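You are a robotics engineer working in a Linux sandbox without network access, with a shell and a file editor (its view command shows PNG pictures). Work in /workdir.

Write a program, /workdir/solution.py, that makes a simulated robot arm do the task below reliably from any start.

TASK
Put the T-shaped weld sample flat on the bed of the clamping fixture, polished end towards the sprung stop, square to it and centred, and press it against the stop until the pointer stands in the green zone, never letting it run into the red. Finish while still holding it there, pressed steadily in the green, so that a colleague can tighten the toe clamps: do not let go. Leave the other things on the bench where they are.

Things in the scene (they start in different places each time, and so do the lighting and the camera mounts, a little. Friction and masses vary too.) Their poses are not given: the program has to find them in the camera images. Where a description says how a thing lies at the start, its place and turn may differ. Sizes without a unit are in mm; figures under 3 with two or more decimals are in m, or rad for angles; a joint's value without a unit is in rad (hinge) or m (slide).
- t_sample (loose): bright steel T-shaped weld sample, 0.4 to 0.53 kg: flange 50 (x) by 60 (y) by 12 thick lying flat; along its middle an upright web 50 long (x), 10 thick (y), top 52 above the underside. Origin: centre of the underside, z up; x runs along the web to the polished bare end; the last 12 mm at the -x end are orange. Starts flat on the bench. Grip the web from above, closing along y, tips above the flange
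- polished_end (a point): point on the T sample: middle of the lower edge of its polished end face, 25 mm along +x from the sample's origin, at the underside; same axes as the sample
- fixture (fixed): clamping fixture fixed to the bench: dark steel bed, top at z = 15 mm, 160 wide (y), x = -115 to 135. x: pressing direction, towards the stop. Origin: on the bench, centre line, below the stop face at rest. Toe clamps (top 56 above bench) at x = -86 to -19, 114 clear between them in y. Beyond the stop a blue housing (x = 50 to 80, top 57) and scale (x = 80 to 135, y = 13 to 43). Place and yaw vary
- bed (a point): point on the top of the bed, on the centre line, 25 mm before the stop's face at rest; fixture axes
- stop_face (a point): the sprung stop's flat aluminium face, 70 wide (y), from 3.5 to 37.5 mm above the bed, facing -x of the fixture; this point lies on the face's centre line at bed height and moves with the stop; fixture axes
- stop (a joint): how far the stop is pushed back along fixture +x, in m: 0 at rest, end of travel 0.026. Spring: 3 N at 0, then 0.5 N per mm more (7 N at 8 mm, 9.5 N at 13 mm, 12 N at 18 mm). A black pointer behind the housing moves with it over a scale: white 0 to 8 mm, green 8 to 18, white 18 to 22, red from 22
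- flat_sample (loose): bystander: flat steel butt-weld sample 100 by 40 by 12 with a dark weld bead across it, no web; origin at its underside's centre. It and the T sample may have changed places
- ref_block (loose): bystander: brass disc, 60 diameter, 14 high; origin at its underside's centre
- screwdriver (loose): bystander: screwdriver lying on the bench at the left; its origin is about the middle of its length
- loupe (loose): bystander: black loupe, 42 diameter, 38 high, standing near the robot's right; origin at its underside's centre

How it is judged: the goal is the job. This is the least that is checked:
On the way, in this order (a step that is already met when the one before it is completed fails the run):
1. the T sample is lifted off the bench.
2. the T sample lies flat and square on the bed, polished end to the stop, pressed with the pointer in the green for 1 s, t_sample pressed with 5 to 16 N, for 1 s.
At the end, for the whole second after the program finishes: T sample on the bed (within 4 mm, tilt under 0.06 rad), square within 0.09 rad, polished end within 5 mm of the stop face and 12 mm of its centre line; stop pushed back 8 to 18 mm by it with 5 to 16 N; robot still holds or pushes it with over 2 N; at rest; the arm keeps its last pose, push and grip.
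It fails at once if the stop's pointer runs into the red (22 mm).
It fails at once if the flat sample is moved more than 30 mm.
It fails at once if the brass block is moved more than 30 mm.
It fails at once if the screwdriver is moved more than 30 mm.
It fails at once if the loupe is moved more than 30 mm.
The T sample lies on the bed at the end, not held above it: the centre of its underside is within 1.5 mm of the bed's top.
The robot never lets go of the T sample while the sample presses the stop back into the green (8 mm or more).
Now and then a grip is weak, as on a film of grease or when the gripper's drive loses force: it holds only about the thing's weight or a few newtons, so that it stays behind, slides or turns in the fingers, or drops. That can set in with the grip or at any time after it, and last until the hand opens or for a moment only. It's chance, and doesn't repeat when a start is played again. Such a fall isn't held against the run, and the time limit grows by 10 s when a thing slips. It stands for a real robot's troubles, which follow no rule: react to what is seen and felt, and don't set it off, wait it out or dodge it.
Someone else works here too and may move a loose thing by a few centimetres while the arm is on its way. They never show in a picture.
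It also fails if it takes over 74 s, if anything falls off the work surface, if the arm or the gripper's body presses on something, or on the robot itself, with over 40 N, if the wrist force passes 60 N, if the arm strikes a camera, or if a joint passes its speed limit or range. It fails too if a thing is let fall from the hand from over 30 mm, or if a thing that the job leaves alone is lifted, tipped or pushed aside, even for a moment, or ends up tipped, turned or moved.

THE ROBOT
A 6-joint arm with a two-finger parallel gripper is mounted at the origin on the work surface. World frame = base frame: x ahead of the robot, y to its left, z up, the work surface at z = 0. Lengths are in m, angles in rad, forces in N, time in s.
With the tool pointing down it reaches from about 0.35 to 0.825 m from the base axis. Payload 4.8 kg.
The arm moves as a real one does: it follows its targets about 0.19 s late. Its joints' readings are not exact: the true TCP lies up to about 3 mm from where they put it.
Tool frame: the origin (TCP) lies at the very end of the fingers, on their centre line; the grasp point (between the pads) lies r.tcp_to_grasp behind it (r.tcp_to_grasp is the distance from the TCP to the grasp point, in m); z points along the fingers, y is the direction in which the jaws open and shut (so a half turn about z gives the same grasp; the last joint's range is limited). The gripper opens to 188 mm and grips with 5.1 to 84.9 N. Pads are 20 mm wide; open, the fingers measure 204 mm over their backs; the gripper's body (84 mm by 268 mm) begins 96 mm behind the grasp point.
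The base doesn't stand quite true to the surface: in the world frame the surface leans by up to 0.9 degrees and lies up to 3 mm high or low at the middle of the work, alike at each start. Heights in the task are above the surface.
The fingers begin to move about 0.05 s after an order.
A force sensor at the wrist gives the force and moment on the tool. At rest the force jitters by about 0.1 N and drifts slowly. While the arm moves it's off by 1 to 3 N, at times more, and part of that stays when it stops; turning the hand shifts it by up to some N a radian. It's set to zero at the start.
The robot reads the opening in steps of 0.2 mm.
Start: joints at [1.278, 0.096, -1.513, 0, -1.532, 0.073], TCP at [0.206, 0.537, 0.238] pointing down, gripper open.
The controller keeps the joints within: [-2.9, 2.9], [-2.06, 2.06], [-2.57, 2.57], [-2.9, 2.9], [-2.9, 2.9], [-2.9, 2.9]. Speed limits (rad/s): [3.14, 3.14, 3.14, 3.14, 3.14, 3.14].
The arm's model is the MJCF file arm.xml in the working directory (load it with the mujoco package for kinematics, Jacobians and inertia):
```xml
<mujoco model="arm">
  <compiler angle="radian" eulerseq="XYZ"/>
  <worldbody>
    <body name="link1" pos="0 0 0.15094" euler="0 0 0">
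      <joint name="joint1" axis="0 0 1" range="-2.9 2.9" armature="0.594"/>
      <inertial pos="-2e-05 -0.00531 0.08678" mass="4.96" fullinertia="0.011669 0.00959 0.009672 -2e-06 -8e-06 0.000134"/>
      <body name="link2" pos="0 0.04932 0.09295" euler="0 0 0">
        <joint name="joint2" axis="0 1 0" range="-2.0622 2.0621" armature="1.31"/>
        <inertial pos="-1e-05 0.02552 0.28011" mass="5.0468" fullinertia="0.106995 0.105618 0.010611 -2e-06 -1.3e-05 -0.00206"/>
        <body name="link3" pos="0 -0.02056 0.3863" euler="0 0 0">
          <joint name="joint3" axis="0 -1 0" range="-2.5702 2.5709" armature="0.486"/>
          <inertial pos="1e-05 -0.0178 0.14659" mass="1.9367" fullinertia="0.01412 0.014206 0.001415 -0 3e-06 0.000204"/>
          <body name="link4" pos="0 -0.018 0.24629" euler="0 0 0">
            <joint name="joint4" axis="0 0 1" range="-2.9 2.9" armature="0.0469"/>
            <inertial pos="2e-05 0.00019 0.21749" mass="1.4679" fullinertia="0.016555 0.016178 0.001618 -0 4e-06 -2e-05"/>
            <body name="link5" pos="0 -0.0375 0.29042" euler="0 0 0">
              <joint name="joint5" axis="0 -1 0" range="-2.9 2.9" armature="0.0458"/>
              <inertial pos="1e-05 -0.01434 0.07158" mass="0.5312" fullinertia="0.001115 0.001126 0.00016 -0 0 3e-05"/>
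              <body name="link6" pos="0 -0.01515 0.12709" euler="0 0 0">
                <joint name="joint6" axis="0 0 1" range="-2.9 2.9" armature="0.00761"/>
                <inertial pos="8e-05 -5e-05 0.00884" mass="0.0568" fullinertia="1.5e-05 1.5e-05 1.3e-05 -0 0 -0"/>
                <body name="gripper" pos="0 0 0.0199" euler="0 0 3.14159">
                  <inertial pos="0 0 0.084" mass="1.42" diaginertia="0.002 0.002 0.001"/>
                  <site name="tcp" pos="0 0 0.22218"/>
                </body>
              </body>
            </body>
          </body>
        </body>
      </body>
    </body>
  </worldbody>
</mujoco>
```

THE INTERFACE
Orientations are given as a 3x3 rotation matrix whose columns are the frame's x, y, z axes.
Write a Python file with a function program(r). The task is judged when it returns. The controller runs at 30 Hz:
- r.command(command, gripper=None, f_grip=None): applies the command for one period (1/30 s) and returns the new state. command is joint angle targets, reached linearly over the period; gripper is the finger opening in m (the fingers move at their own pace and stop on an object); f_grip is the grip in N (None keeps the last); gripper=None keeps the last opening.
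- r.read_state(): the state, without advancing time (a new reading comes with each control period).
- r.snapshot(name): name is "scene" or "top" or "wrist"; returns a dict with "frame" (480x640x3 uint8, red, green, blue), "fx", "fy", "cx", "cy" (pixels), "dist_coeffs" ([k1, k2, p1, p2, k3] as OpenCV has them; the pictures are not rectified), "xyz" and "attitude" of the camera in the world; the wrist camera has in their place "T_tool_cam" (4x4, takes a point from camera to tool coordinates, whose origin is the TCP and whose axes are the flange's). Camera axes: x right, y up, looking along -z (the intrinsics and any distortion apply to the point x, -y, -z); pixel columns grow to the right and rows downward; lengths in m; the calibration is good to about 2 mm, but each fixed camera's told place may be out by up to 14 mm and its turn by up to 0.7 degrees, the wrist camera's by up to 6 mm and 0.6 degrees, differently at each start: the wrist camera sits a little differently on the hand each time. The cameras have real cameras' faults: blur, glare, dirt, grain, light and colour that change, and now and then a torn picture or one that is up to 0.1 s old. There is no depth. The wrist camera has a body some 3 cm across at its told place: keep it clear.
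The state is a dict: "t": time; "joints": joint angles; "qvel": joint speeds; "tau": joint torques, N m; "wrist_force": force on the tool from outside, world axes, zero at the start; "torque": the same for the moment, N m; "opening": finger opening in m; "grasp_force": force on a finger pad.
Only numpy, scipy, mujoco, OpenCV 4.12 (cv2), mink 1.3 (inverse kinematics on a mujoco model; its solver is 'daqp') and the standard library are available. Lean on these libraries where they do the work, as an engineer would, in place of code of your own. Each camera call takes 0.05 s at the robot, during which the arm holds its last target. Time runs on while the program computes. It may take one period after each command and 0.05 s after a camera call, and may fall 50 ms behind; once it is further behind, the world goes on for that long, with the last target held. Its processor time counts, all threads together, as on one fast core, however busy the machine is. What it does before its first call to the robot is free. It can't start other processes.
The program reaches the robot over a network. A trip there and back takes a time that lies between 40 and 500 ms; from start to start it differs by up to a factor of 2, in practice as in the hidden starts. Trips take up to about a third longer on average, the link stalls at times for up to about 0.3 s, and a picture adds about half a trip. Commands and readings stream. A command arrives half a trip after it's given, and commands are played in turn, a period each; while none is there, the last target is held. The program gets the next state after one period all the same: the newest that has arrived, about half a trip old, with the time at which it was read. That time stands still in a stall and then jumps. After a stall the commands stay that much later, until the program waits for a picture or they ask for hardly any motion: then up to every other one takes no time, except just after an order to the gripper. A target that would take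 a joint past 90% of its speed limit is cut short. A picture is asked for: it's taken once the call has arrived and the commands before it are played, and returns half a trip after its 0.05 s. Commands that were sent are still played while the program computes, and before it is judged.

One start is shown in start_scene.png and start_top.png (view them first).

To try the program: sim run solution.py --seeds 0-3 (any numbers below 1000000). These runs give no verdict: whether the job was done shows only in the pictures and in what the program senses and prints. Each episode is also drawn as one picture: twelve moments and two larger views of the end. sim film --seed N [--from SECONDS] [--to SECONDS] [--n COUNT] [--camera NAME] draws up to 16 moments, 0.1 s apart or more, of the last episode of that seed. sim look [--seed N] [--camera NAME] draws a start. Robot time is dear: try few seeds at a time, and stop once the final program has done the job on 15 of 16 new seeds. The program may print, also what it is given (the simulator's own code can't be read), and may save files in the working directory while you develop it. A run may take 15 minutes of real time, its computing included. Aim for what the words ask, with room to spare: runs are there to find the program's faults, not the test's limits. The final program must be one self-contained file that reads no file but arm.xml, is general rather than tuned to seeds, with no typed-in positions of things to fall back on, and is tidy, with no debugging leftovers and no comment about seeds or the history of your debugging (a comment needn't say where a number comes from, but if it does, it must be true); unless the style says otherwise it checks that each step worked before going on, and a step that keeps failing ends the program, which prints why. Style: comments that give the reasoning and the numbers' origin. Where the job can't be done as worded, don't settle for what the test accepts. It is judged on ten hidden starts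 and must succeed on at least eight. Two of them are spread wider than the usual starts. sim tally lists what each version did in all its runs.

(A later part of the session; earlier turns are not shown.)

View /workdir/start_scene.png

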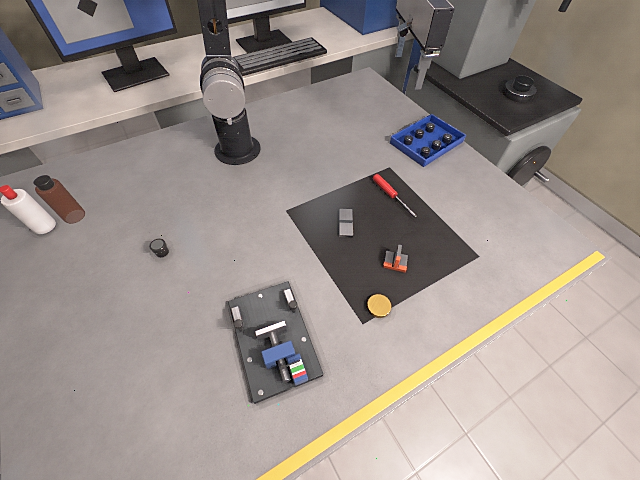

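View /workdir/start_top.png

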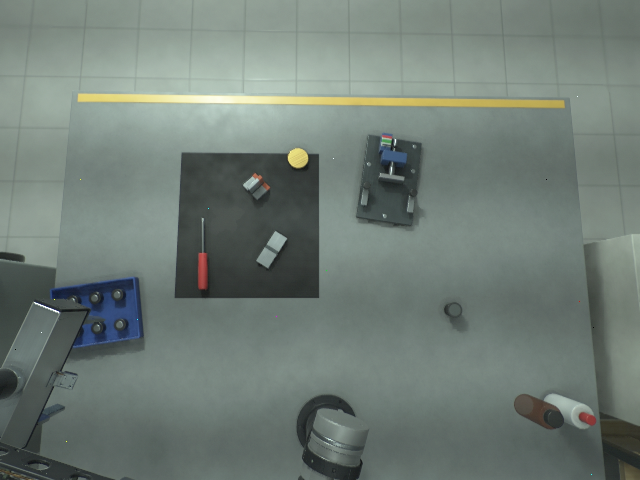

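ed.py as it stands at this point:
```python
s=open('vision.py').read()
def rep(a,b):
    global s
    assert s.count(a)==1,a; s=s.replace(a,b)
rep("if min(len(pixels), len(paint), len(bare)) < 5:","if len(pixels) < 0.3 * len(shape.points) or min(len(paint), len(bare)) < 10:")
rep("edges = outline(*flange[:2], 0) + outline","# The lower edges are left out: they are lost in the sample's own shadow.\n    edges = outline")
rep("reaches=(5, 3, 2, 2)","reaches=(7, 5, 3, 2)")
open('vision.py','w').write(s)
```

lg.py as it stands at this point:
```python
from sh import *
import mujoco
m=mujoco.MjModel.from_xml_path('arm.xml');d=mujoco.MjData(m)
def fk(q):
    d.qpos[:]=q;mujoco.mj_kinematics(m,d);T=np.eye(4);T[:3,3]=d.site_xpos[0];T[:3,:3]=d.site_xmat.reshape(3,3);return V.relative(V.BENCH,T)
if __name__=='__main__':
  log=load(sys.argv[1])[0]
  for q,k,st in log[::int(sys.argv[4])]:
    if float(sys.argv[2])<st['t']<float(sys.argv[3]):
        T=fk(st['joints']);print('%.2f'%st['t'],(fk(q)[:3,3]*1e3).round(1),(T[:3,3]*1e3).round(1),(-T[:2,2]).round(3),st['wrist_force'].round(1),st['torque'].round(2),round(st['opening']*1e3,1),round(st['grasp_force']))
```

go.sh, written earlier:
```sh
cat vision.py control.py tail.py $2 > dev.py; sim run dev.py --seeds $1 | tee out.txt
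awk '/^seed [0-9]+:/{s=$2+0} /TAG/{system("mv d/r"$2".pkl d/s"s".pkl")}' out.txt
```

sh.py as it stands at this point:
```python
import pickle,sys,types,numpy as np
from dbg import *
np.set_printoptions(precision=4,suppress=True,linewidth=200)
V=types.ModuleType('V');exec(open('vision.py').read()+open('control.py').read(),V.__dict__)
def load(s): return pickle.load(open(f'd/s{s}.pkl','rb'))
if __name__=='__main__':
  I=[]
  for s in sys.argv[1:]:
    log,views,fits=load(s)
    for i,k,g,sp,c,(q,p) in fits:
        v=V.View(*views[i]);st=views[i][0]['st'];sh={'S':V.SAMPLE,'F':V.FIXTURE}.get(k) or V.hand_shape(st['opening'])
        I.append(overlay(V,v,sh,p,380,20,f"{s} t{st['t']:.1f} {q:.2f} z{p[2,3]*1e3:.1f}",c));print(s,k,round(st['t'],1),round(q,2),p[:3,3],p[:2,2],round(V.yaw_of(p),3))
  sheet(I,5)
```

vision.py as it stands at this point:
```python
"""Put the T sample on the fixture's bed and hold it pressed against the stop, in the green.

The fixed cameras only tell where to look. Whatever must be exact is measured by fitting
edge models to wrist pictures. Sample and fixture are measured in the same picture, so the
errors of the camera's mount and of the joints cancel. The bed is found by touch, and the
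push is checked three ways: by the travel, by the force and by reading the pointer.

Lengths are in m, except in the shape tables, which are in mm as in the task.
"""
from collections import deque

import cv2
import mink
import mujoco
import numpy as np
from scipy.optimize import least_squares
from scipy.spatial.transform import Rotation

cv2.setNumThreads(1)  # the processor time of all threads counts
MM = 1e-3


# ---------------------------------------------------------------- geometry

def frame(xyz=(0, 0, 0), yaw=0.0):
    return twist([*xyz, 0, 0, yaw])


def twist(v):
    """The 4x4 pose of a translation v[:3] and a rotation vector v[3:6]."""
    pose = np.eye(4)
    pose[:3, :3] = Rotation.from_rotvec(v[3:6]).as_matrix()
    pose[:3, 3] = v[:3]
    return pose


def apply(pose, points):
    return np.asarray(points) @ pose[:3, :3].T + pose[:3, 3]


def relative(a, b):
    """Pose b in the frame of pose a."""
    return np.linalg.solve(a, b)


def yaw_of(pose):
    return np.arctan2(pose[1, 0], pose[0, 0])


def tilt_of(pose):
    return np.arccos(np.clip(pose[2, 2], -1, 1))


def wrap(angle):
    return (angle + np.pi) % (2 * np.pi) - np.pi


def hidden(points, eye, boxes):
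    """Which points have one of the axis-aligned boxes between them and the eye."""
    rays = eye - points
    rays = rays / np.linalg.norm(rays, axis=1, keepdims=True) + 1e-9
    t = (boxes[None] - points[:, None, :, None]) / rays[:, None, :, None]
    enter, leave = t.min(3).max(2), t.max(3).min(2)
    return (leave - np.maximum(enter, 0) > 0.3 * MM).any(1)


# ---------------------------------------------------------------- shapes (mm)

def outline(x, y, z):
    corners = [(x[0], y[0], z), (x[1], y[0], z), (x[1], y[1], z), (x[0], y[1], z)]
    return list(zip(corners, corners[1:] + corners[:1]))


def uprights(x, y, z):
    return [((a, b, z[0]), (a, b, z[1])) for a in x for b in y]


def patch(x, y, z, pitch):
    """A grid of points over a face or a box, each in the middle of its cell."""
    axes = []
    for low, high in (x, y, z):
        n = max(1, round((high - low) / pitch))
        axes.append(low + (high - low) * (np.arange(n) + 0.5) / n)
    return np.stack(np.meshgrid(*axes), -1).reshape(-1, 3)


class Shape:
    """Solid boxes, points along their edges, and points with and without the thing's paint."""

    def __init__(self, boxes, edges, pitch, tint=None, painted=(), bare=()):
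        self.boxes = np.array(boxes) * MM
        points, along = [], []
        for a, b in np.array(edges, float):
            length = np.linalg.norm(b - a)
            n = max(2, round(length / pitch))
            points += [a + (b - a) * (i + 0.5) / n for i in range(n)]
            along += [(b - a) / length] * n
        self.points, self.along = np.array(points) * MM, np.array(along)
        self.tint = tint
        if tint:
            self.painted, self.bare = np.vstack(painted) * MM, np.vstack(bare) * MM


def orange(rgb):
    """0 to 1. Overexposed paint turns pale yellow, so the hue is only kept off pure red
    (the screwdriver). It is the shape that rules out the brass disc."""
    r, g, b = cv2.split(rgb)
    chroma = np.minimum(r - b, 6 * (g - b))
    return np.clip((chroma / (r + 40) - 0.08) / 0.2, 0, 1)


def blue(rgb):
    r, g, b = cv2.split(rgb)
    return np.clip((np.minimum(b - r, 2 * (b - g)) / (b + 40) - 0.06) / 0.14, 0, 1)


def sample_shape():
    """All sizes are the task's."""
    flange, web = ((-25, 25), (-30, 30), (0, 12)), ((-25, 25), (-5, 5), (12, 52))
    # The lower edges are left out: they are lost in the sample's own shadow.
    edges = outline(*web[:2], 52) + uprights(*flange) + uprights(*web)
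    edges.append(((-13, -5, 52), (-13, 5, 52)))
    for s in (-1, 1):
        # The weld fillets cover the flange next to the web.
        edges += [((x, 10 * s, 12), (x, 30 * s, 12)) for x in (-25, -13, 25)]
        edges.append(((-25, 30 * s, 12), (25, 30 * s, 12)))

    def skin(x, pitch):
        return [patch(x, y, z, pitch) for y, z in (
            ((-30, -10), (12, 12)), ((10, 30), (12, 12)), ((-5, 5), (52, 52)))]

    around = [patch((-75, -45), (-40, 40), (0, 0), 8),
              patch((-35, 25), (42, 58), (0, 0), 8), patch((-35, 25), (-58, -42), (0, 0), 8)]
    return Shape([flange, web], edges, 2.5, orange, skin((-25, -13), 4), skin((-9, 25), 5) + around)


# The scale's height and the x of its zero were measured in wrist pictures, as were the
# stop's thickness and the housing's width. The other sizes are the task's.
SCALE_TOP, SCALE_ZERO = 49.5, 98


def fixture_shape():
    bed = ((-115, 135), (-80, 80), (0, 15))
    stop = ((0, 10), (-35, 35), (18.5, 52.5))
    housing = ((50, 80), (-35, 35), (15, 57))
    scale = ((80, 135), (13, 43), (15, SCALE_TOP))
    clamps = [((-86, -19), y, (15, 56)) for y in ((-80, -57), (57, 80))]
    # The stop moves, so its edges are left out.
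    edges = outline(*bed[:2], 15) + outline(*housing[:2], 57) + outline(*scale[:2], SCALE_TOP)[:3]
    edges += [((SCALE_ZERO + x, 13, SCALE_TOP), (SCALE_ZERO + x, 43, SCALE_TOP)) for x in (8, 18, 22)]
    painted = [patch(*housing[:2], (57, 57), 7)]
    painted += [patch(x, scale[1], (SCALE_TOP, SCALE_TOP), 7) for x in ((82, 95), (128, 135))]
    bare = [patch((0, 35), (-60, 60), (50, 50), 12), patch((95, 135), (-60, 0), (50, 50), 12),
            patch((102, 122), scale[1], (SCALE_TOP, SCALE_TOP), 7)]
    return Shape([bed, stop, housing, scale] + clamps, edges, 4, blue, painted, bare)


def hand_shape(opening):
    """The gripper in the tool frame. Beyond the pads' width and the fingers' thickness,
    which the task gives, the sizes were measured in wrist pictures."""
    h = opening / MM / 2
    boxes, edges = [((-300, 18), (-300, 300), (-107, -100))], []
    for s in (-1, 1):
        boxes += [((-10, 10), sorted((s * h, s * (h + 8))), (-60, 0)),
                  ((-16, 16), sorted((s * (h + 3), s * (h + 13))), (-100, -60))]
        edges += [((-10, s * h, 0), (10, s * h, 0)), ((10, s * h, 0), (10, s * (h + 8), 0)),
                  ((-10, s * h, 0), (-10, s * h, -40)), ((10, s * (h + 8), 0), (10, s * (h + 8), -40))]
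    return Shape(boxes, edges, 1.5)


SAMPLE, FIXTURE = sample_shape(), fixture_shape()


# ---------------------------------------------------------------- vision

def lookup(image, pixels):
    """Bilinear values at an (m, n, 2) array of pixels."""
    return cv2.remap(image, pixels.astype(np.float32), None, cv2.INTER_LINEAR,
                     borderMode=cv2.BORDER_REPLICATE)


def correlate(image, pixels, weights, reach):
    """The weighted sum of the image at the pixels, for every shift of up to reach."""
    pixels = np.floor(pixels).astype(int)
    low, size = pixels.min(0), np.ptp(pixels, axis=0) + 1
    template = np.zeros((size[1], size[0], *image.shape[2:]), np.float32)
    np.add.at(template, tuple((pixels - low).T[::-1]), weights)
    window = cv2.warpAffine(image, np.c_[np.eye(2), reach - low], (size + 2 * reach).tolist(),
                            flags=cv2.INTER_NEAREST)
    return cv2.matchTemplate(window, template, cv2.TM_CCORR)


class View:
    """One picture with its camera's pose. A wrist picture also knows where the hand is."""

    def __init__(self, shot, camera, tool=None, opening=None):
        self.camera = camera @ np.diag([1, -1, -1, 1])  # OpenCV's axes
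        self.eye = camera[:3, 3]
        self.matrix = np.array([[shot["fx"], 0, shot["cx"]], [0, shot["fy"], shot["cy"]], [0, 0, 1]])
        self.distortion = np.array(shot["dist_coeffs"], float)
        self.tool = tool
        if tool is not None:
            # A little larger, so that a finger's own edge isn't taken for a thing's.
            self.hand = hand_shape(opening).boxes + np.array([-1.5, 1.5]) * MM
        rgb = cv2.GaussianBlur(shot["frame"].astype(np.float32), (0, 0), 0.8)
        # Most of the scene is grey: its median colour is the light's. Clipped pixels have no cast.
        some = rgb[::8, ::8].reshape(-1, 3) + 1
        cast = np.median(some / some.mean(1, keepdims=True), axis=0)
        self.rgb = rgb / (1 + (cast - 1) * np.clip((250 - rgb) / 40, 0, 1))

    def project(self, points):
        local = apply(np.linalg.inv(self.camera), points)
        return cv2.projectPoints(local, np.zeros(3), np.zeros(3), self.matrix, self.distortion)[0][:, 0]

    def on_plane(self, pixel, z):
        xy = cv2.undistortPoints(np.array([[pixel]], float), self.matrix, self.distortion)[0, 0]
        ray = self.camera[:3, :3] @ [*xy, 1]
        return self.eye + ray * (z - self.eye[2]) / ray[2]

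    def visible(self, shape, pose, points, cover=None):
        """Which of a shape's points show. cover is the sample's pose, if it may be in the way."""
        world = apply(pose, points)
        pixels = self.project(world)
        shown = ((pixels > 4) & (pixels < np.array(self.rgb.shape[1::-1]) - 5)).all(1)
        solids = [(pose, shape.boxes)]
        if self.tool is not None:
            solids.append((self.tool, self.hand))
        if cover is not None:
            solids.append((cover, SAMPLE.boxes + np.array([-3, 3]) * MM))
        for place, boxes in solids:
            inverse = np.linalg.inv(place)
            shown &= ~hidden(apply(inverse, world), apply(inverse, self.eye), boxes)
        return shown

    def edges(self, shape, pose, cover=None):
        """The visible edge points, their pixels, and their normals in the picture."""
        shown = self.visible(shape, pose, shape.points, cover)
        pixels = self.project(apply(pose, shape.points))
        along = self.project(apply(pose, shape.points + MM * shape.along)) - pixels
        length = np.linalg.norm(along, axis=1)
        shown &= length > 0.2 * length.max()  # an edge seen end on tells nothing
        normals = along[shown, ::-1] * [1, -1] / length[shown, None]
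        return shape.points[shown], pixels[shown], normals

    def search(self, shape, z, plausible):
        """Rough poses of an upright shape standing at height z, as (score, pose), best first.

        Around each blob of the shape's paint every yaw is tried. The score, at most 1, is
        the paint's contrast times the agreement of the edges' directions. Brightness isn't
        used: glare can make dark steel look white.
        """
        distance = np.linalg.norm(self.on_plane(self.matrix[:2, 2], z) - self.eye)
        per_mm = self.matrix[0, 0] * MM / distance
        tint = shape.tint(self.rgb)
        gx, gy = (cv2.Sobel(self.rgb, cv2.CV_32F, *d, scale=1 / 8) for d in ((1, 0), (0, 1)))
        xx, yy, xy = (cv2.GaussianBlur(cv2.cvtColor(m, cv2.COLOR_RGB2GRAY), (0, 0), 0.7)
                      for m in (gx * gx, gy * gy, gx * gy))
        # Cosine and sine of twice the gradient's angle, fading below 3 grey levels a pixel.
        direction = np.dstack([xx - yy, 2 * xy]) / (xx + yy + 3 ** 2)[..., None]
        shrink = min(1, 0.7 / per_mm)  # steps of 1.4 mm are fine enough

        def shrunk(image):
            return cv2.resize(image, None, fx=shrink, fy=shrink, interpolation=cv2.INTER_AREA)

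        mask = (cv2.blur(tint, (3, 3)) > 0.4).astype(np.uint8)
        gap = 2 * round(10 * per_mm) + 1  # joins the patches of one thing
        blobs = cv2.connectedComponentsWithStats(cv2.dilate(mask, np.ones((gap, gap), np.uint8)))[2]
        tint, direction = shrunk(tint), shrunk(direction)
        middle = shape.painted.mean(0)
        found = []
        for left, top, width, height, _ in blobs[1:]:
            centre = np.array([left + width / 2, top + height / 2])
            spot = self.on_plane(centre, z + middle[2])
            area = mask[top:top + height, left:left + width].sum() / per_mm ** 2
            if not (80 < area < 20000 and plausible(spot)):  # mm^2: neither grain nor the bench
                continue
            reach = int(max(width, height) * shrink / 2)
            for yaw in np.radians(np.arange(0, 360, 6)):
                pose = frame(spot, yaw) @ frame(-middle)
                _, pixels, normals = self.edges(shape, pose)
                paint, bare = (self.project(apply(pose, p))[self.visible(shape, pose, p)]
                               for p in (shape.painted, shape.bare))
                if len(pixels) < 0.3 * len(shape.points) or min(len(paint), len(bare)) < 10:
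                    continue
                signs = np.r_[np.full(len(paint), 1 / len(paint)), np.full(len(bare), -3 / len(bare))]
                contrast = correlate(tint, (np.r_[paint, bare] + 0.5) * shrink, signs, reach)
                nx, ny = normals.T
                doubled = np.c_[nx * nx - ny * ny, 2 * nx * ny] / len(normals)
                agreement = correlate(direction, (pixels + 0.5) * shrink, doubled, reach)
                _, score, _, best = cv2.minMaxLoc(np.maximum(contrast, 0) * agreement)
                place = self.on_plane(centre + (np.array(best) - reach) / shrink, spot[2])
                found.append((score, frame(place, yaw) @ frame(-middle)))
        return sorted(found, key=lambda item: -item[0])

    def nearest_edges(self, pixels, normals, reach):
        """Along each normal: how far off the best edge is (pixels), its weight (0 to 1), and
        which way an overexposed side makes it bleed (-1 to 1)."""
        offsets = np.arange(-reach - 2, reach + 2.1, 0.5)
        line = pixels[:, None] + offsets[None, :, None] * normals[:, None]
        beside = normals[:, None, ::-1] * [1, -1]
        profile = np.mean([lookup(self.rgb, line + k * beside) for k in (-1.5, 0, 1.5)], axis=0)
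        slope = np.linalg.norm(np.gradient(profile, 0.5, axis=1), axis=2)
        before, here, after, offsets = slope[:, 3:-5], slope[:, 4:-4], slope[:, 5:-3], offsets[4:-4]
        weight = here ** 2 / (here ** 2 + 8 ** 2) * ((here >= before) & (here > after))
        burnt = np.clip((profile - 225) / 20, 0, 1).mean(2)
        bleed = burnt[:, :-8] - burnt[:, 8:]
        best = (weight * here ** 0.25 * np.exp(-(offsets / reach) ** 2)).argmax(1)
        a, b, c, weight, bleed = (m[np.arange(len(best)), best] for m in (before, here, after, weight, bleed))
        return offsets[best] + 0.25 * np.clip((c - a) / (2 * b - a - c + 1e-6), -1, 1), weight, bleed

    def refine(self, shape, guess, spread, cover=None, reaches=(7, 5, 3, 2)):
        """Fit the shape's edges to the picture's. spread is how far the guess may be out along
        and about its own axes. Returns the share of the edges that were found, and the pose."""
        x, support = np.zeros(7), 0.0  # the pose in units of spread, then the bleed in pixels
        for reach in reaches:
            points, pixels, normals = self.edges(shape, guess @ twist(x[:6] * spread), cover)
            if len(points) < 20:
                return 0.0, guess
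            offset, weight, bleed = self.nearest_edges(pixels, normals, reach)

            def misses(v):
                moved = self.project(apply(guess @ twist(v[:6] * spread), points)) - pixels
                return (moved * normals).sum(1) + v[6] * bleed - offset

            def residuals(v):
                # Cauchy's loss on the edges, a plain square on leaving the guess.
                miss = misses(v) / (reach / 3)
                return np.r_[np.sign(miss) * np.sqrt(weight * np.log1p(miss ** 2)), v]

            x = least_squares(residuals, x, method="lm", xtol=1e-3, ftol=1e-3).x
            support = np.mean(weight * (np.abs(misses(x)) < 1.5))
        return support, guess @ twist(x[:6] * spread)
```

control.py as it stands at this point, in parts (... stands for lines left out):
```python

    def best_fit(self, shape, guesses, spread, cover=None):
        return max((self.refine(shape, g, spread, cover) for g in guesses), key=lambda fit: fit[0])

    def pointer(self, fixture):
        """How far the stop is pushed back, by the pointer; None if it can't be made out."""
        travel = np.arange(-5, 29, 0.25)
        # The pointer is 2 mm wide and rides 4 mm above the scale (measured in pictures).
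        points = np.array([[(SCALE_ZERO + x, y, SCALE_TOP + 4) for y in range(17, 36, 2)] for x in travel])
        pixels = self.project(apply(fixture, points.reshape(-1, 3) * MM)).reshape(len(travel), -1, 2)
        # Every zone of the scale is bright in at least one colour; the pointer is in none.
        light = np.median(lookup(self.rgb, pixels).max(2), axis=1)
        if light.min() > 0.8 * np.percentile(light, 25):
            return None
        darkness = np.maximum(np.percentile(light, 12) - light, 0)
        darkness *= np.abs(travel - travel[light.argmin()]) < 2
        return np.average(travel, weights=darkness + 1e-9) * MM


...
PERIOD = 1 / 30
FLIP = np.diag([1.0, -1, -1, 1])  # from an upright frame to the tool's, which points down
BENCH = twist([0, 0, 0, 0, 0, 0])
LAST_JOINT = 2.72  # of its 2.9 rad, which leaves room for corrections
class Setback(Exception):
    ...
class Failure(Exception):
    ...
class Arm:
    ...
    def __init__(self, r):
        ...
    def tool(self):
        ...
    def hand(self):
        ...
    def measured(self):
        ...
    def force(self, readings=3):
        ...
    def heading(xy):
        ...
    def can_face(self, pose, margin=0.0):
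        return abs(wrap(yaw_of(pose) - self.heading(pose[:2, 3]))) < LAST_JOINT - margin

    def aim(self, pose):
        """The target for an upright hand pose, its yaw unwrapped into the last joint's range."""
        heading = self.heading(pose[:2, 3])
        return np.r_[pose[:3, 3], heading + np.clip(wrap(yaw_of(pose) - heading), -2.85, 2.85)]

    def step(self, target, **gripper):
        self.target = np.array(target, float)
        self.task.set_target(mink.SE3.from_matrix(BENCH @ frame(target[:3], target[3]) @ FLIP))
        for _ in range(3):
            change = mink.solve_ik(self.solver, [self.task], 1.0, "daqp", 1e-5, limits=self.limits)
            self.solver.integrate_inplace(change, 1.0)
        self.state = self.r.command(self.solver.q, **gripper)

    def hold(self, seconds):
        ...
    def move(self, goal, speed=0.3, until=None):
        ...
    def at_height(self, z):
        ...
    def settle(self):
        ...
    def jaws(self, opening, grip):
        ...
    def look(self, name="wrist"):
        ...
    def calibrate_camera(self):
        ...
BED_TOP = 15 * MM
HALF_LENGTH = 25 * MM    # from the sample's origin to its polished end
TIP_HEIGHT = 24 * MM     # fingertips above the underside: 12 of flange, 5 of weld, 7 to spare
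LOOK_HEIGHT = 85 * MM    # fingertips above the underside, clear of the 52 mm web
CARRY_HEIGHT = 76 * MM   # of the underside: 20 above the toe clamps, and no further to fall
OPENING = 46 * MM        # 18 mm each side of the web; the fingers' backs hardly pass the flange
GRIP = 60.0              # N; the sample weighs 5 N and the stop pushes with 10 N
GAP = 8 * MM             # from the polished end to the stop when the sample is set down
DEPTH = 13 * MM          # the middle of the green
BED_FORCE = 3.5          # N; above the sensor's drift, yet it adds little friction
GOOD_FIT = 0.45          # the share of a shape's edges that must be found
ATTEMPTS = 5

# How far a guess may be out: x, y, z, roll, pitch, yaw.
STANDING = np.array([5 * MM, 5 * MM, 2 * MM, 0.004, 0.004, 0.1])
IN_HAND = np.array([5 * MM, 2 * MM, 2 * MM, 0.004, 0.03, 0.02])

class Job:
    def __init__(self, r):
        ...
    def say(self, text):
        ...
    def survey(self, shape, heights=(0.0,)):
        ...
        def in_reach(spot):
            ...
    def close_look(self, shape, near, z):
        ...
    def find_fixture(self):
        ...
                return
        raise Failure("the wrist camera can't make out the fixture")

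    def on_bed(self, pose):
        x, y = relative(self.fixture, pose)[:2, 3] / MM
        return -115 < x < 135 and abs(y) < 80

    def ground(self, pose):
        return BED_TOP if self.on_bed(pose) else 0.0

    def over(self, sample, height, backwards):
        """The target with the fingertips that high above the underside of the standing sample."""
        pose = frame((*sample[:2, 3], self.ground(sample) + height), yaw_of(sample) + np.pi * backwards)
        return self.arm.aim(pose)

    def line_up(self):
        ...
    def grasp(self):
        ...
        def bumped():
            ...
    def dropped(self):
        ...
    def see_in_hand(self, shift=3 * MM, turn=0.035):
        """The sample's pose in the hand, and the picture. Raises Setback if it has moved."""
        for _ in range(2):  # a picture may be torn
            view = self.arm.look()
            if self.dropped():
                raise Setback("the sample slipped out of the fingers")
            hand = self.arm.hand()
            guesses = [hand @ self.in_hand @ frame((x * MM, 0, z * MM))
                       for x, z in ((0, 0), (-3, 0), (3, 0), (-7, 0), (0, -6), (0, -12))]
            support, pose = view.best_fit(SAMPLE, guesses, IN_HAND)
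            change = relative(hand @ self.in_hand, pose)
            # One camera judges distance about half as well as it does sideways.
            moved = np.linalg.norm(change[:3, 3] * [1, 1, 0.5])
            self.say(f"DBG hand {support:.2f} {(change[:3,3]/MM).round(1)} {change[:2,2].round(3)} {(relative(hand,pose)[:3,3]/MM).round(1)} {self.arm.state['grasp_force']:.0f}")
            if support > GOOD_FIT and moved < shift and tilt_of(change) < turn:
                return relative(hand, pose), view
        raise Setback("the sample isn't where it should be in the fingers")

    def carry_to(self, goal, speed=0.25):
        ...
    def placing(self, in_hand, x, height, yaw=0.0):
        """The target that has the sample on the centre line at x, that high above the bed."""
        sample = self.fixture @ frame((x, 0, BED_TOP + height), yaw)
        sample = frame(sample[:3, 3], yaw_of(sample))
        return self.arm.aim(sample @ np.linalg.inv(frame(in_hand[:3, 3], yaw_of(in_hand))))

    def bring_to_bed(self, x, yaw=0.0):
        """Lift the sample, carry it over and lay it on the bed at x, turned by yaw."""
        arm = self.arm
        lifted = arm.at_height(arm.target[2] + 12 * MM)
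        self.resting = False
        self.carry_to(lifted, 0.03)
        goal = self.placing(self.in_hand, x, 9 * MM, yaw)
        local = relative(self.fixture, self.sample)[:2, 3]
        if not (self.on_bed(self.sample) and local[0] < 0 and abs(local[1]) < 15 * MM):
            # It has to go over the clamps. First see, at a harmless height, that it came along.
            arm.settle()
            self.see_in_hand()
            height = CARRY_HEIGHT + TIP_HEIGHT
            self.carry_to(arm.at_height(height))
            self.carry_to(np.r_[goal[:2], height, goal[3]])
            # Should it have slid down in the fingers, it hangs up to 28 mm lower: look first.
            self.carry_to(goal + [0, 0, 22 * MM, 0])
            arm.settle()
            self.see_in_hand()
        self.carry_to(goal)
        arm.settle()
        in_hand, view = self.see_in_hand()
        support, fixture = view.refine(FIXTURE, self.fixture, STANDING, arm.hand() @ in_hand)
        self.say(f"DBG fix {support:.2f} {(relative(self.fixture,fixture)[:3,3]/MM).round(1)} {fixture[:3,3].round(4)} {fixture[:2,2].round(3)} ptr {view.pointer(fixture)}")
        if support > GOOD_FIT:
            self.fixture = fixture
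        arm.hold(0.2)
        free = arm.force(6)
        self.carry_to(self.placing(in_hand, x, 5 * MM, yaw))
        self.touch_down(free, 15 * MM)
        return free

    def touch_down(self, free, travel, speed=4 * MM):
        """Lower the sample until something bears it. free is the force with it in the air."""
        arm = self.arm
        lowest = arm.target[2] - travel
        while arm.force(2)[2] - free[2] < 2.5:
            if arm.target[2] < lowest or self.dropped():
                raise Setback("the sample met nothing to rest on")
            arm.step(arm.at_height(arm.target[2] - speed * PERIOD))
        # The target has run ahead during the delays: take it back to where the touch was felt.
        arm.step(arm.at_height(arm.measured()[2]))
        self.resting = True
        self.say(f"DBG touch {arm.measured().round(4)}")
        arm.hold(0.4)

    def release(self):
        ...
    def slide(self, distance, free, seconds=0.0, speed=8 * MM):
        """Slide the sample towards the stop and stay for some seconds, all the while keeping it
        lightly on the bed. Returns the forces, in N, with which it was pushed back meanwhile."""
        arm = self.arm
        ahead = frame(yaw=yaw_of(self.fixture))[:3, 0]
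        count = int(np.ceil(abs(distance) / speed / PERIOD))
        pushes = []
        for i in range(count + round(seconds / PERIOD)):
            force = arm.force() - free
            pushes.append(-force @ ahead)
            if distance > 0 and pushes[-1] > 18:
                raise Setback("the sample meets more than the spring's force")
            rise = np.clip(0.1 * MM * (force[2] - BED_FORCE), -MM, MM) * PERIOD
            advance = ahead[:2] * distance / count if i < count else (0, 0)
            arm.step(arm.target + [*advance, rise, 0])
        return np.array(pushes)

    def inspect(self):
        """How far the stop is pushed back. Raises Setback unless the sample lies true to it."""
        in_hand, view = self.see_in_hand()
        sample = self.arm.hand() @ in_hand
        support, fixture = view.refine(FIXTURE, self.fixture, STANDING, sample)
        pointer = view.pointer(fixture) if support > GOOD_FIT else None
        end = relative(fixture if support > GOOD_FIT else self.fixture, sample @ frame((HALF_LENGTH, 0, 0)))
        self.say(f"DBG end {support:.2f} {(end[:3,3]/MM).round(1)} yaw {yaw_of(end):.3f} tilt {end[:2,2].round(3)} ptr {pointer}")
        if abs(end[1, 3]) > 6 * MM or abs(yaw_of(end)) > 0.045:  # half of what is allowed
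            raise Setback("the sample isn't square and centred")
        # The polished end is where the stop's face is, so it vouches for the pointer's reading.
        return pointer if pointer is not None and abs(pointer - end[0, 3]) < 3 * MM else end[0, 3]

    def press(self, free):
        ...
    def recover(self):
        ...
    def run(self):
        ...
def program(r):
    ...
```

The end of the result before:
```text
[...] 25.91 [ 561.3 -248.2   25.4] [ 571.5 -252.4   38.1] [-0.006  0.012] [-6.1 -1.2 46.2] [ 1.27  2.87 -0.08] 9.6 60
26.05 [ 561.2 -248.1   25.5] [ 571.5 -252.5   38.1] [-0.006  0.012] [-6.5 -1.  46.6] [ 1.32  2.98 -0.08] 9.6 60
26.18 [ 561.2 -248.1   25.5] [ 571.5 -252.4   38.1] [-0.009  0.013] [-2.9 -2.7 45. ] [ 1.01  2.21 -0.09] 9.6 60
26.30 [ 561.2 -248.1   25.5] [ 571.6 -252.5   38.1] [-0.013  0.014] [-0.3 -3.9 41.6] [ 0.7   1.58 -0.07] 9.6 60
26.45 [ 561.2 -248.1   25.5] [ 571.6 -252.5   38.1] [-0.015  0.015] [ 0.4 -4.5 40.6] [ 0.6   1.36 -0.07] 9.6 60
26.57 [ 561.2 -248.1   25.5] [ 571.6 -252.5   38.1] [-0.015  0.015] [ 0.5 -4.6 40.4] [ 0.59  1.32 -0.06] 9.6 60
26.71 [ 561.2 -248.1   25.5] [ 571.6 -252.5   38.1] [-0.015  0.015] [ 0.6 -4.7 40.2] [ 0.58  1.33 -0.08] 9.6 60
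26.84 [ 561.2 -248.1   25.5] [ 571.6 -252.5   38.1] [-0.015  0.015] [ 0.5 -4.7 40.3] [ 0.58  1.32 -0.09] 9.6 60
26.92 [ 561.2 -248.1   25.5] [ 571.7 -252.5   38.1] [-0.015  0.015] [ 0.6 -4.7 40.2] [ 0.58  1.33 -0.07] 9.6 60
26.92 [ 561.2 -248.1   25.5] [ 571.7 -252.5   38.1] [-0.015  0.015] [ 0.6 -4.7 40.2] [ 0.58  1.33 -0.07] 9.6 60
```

```bash
cd /workdir; cat > e.py <<'E'
class F:
    def __init__(s,f): s.f=f; s.s=open(f).read()
    def rep(s,a,b):
        assert s.s.count(a)==1,(s.s.count(a),a); s.s=s.s.replace(a,b)
    def span(s,a,b,new):
        i=s.s.index(a); j=s.s.index(b,i); s.s=s.s[:i]+new+s.s[j:]
    def save(s): open(s.f,'w').write(s.s)
E
cat > ed.py <<'E'
from e import F
v=F('vision.py');c=F('control.py')
v.rep('''cover is the sample's pose, if it may be in the way.''','''cover is the (pose, shape) of a thing in the way.''')
v.rep("solids.append((cover, SAMPLE.boxes + np.array([-3, 3]) * MM))","solids.append((cover[0], cover[1].boxes))")
v.rep("np.array([-1.5, 1.5]) * MM","np.array([-0.7, 0.7]) * MM")
v.rep("((-16, 16), sorted((s * (h + 3), s * (h + 13)))","((-15, 15), sorted((s * (h + 3), s * (h + 12)))")
v.rep("return Shape([flange, web], edges, 2.5,","return Shape([flange, web], edges, 1.7,")
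v.rep("SAMPLE, FIXTURE = sample_shape(), fixture_shape()","SAMPLE, FIXTURE = sample_shape(), fixture_shape()\nSTOP = Shape([STOP_BOX], outline(*STOP_BOX[:2], STOP_BOX[2][1]), 2)")
v.rep("SCALE_TOP, SCALE_ZERO = 49.5, 98\n","SCALE_TOP, SCALE_ZERO = 49.5, 98\nSTOP_BOX = ((0, 10), (-35, 35), (18.5, 52.5))\n")
v.rep("    stop = ((0, 10), (-35, 35), (18.5, 52.5))\n","")
v.rep("[bed, stop, housing","[bed, STOP_BOX, housing")
c.span("\n    def pointer(","\n\n# ------","")
c.rep("**gripper)\n\n    def hold","**gripper)\n        self.forces.append(self.state[\"wrist_force\"])\n\n    def hold")
c.rep("support, pose = view.best_fit(SAMPLE, guesses, IN_HAND)","support, pose = view.best_fit(SAMPLE, guesses, IN_HAND, (self.stop_before(guesses[0]), STOP))")
c.rep('''    def ground(self''','''    def stop_before(self, sample):
        """Where the stop must be with the sample at that pose."""
        end = relative(self.fixture, sample)[0, 3] + HALF_LENGTH
        return self.fixture @ frame((np.clip(end, 0, 26 * MM) * self.on_bed(sample), 0, 0))

    def ground(self''')
c.span('''        sample = self.fixture @ frame((x, 0, BED_TOP''','''    def bring''','''        sample = self.fixture @ frame((x, 0, BED_TOP), yaw)
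        sample = frame((*sample[:2, 3], BED_TOP + height), yaw_of(sample))
        return self.arm.aim(sample @ np.linalg.inv(frame((*in_hand[:2, 3], -TIP_HEIGHT), yaw_of(in_hand))))

''')
c.rep("STANDING, arm.hand() @ in_hand)","STANDING, (arm.hand() @ in_hand, SAMPLE))")
c.rep(" ptr {view.pointer(fixture)}"," stop {self.see_stop(view,fixture,0)}")
c.rep("x, 5 * MM, yaw))\n        self.touch_down(free, 15 * MM)","x, 7 * MM, yaw))\n        self.touch_down(free, 18 * MM)")
c.rep("speed=4 * MM","speed=5 * MM")
c.rep("arm.measured()[2]))","arm.measured()[2] - BED_FORCE / STIFFNESS))")
c.rep("GOOD_FIT =","STIFFNESS = 3.5 / MM     # N/m, of the arm against the bed, as measured\nGOOD_FIT =")
c.rep("rise = np.clip(0.1 * MM * (force[2] - BED_FORCE), -MM, MM) * PERIOD","# A time constant of 1 s keeps this stable with delays of up to 0.8 s.\n            rise = np.clip((force[2] - BED_FORCE) / STIFFNESS, -MM, 2 * MM) * PERIOD")
c.rep('''    def inspect(''','''    def see_stop(self, view, fixture, about):
        guesses = [fixture @ frame((about + x * MM, 0, 0)) for x in (-3, 0, 3)]
        support, stop = view.best_fit(STOP, guesses, np.array([5 * MM, 2 * MM, 0, 0, 0, 0.02]))
        return relative(fixture, stop)[0, 3] if support > GOOD_FIT else None

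    def inspect(''')
c.rep("STANDING, sample)\n        pointer = view.pointer(fixture) if support > GOOD_FIT else None\n","STANDING, (sample, SAMPLE))\n")
c.rep('''        self.say(f"DBG end''','''        pointer = self.see_stop(view, fixture, end[0, 3])
        self.say(f"DBG end''')
c.rep("        return self.arm.aim(pose)\n","        # 3 mm behind the middle, the fingers leave the orange's border in the camera's sight.\n        return self.arm.aim(pose @ frame((-3 * MM, 0, 0)))\n")
v.save();c.save()
t=F('tail.py');t.rep("else 'H'","else 'P' if shape is STOP else 'H'");t.save()
t=F('sh.py');t.rep("'F':V.FIXTURE","'F':V.FIXTURE,'P':V.STOP");t.save()
E
python ed.py; bash go.sh 0-2; python sh.py 1 2; python lg.py 0 20 32 6
```

View /workdir/m.png

```text
seed 0: ran (32.33 s, 3.52 s of it while the program computed)
  peaks (forces smoothed over 0.04 s; joint_speed as a share of its limit): {'wrist_N': 12.19, 'joint_speed': 0.4}
  printed:
     12.8 s  DBG hand 0.88 [ 0.9  0.2 -0.2] [-0.007 -0.   ] [  3.9   1.  -23.6] 60
     12.8 s  gripped
     14.6 s  DBG hand 0.89 [ 0.  -0.   0.3] [0.002 0.001] [  3.9   0.9 -23.3] 60
     18.4 s  DBG hand 0.97 [-1.6  0.1 -2.6] [ 0.003 -0.006] [  2.3   1.1 -26.2] 60
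     19.8 s  DBG hand 0.97 [-1.7 -0.  -2.4] [ 0.004 -0.005] [  2.2   1.  -26. ] 60
     19.8 s  DBG fix 0.78 [ 0.3 -0.2  0.5] [ 0.5976 -0.2578 -0.0065] [-0.001 -0.001] stop 0.0007255385984284387
     22.4 s  DBG touch [ 0.5643 -0.2489  0.0386 -0.2914]
     22.8 s  on the bed
     26.6 s  DBG hand 0.95 [-1.5 -0.1 -1.9] [ 0.003 -0.   ] [  2.4   0.9 -25.5] 60
     26.6 s  DBG end 0.82 [ 5.4 -0.1 18.9] yaw 0.005 tilt [ 0.021 -0.   ] ptr 0.006678407213421495
     29.0 s  DBG hand 0.95 [-1.4 -0.1 -1.9] [ 0.002 -0.   ] [  2.5   0.9 -25.5] 60
     29.0 s  DBG end 0.84 [10.3 -0.1 19. ] yaw 0.004 tilt [ 0.023 -0.002] ptr 0.011621401436220521
     30.8 s  DBG hand 0.95 [-1.4 -0.1 -2. ] [ 0.001 -0.001] [  2.4   0.9 -25.6] 60
     30.8 s  DBG end 0.81 [10.4 -0.1 19. ] yaw 0.004 tilt [ 0.022 -0.003] ptr 0.011721523221609775
     30.8 s  pointer at 11.7 mm, push 9.9 to 10.4 N, 4.5 N on the bed
     30.8 s  done: holding the sample in the green
    TAG 246579
seed 1: ran (30.62 s, 3.27 s of it while the program computed)
  peaks (forces smoothed over 0.04 s; joint_speed as a share of its limit): {'wrist_N': 12.68, 'joint_speed': 0.36}
  printed:
     11.8 s  DBG hand 0.96 [-0.1  0.4 -1.3] [-0.003 -0.01 ] [  2.8   0.6 -25. ] 60
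     11.8 s  gripped
     13.3 s  DBG hand 0.95 [-0.1  0.1 -0.2] [ 0.001 -0.002] [  2.7   0.6 -25.1] 60
     17.3 s  DBG hand 0.85 [-0.3  0.1 -1.1] [-0.003  0.001] [  2.5   0.7 -26.1] 60
     18.6 s  DBG hand 0.88 [-0.5  0.1 -1.1] [0.001 0.001] [  2.3   0.6 -26.1] 60
     18.6 s  DBG fix 0.61 [ 0.5 -0.4  1.6] [ 0.5714 -0.2307 -0.004 ] [ 0.017 -0.008] stop 0.0014259511162732002
     21.2 s  DBG touch [ 0.5381 -0.2409  0.0383  0.2784]
     21.6 s  on the bed
     25.3 s  DBG hand 0.88 [-0.2  0.  -0.3] [-0.003  0.001] [  2.7   0.6 -25.3] 60
     25.3 s  DBG end 0.59 [ 6.3  0.5 17.2] yaw -0.000 tilt [0.004 0.007] ptr 0.007818026614594173
     27.3 s  DBG hand 0.90 [-0.1  0.  -0.3] [-0.004  0.001] [  2.7   0.6 -25.2] 60
     27.3 s  DBG end 0.58 [10.5  0.6 17.4] yaw -0.002 tilt [0.005 0.008] ptr 0.01198789863447802
     29.0 s  DBG hand 0.90 [-0.1  0.  -0.3] [-0.003  0.001] [  2.7   0.6 -25.2] 60
     29.0 s  DBG end 0.57 [10.5  0.6 17.3] yaw -0.002 tilt [0.005 0.007] ptr 0.011980366324235853
     29.0 s  pointer at 12.0 mm, push 8.7 to 8.9 N, 4.2 N on the bed
     29.0 s  done: holding the sample in the green
    TAG 060032
seed 2: ran (31.67 s, 3.15 s of it while the program computed)
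  peaks (forces smoothed over 0.04 s; joint_speed as a share of its limit): {'wrist_N': 15.79, 'joint_speed': 0.32}; upsets: ['t_sample was moved 19 mm at 7.5 s']
  printed:
     11.7 s  DBG hand 0.86 [ 0.2  0.1 -1.2] [0.003 0.002] [  3.1  -0.1 -25.3] 60
     11.7 s  gripped
     14.1 s  DBG hand 0.88 [ 0.  -0.1  0.6] [0.002 0.004] [  3.1  -0.2 -24.6] 60
     18.1 s  DBG hand 0.89 [0.  0.2 1.5] [ 0.005 -0.001] [  3.1   0.1 -23.8] 60
     19.5 s  DBG hand 0.78 [-0.1  0.1  1.5] [0.006 0.001] [  3.   -0.  -23.8] 60
     19.5 s  DBG fix 0.61 [0.7 1.  1. ] [ 0.6495 -0.1776 -0.0052] [0.002 0.012] stop -0.0002138197358011527
     22.2 s  DBG touch [ 0.6148 -0.169   0.0378 -0.2422]
     22.6 s  on the bed
     26.4 s  DBG hand 0.90 [0.1 0.  1.7] [-0.001  0.001] [  3.2  -0.1 -23.5] 60
     26.4 s  DBG end 0.75 [ 7.1 -0.3 18.7] yaw -0.000 tilt [ 0.017 -0.009] ptr 0.008449765854807235
     28.3 s  DBG hand 0.91 [0.1 0.  1.7] [-0.001  0.001] [  3.2  -0.1 -23.6] 60
     28.3 s  DBG end 0.74 [10.1 -0.  18.7] yaw 0.000 tilt [ 0.02 -0.01] ptr 0.011782618193696576
     30.1 s  DBG hand 0.90 [0.1 0.  1.7] [-0.001  0.001] [  3.2  -0.1 -23.6] 60
     30.1 s  DBG end 0.74 [10.1 -0.1 18.8] yaw 0.000 tilt [ 0.02 -0.01] ptr 0.01173332197560873
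     30.1 s  pointer at 11.7 mm, push 8.3 to 9.4 N, 5.0 N on the bed
     30.1 s  done: holding the sample in the green
    TAG 485302
seed 0 drawn, picture: /workdir/pics/film_6_0.png
seed 1 drawn, picture: /workdir/pics/film_6_1.png
seed 2 drawn, picture: /workdir/pics/film_6_2.png
3 run
Traceback (most recent call last):
  File "/workdir/sh.py", line 9, in <module>
    log,views,fits=load(s)
                   ~~~~^^^
  File "/workdir/sh.py", line 5, in load
    def load(s): return pickle.load(open(f'd/s{s}.pkl','rb'))
                        ~~~~~~~~~~~^^^^^^^^^^^^^^^^^^^^^^^^^^
ModuleNotFoundError: No module named 'program'
Traceback (most recent call last):
  File "/workdir/lg.py", line 7, in <module>
    log=load(sys.argv[1])[0]
        ~~~~^^^^^^^^^^^^^
  File "/workdir/sh.py", line 5, in load
    def load(s): return pickle.load(open(f'd/s{s}.pkl','rb'))
                        ~~~~~~~~~~~^^^^^^^^^^^^^^^^^^^^^^^^^^
ModuleNotFoundError: No module named 'program'
```

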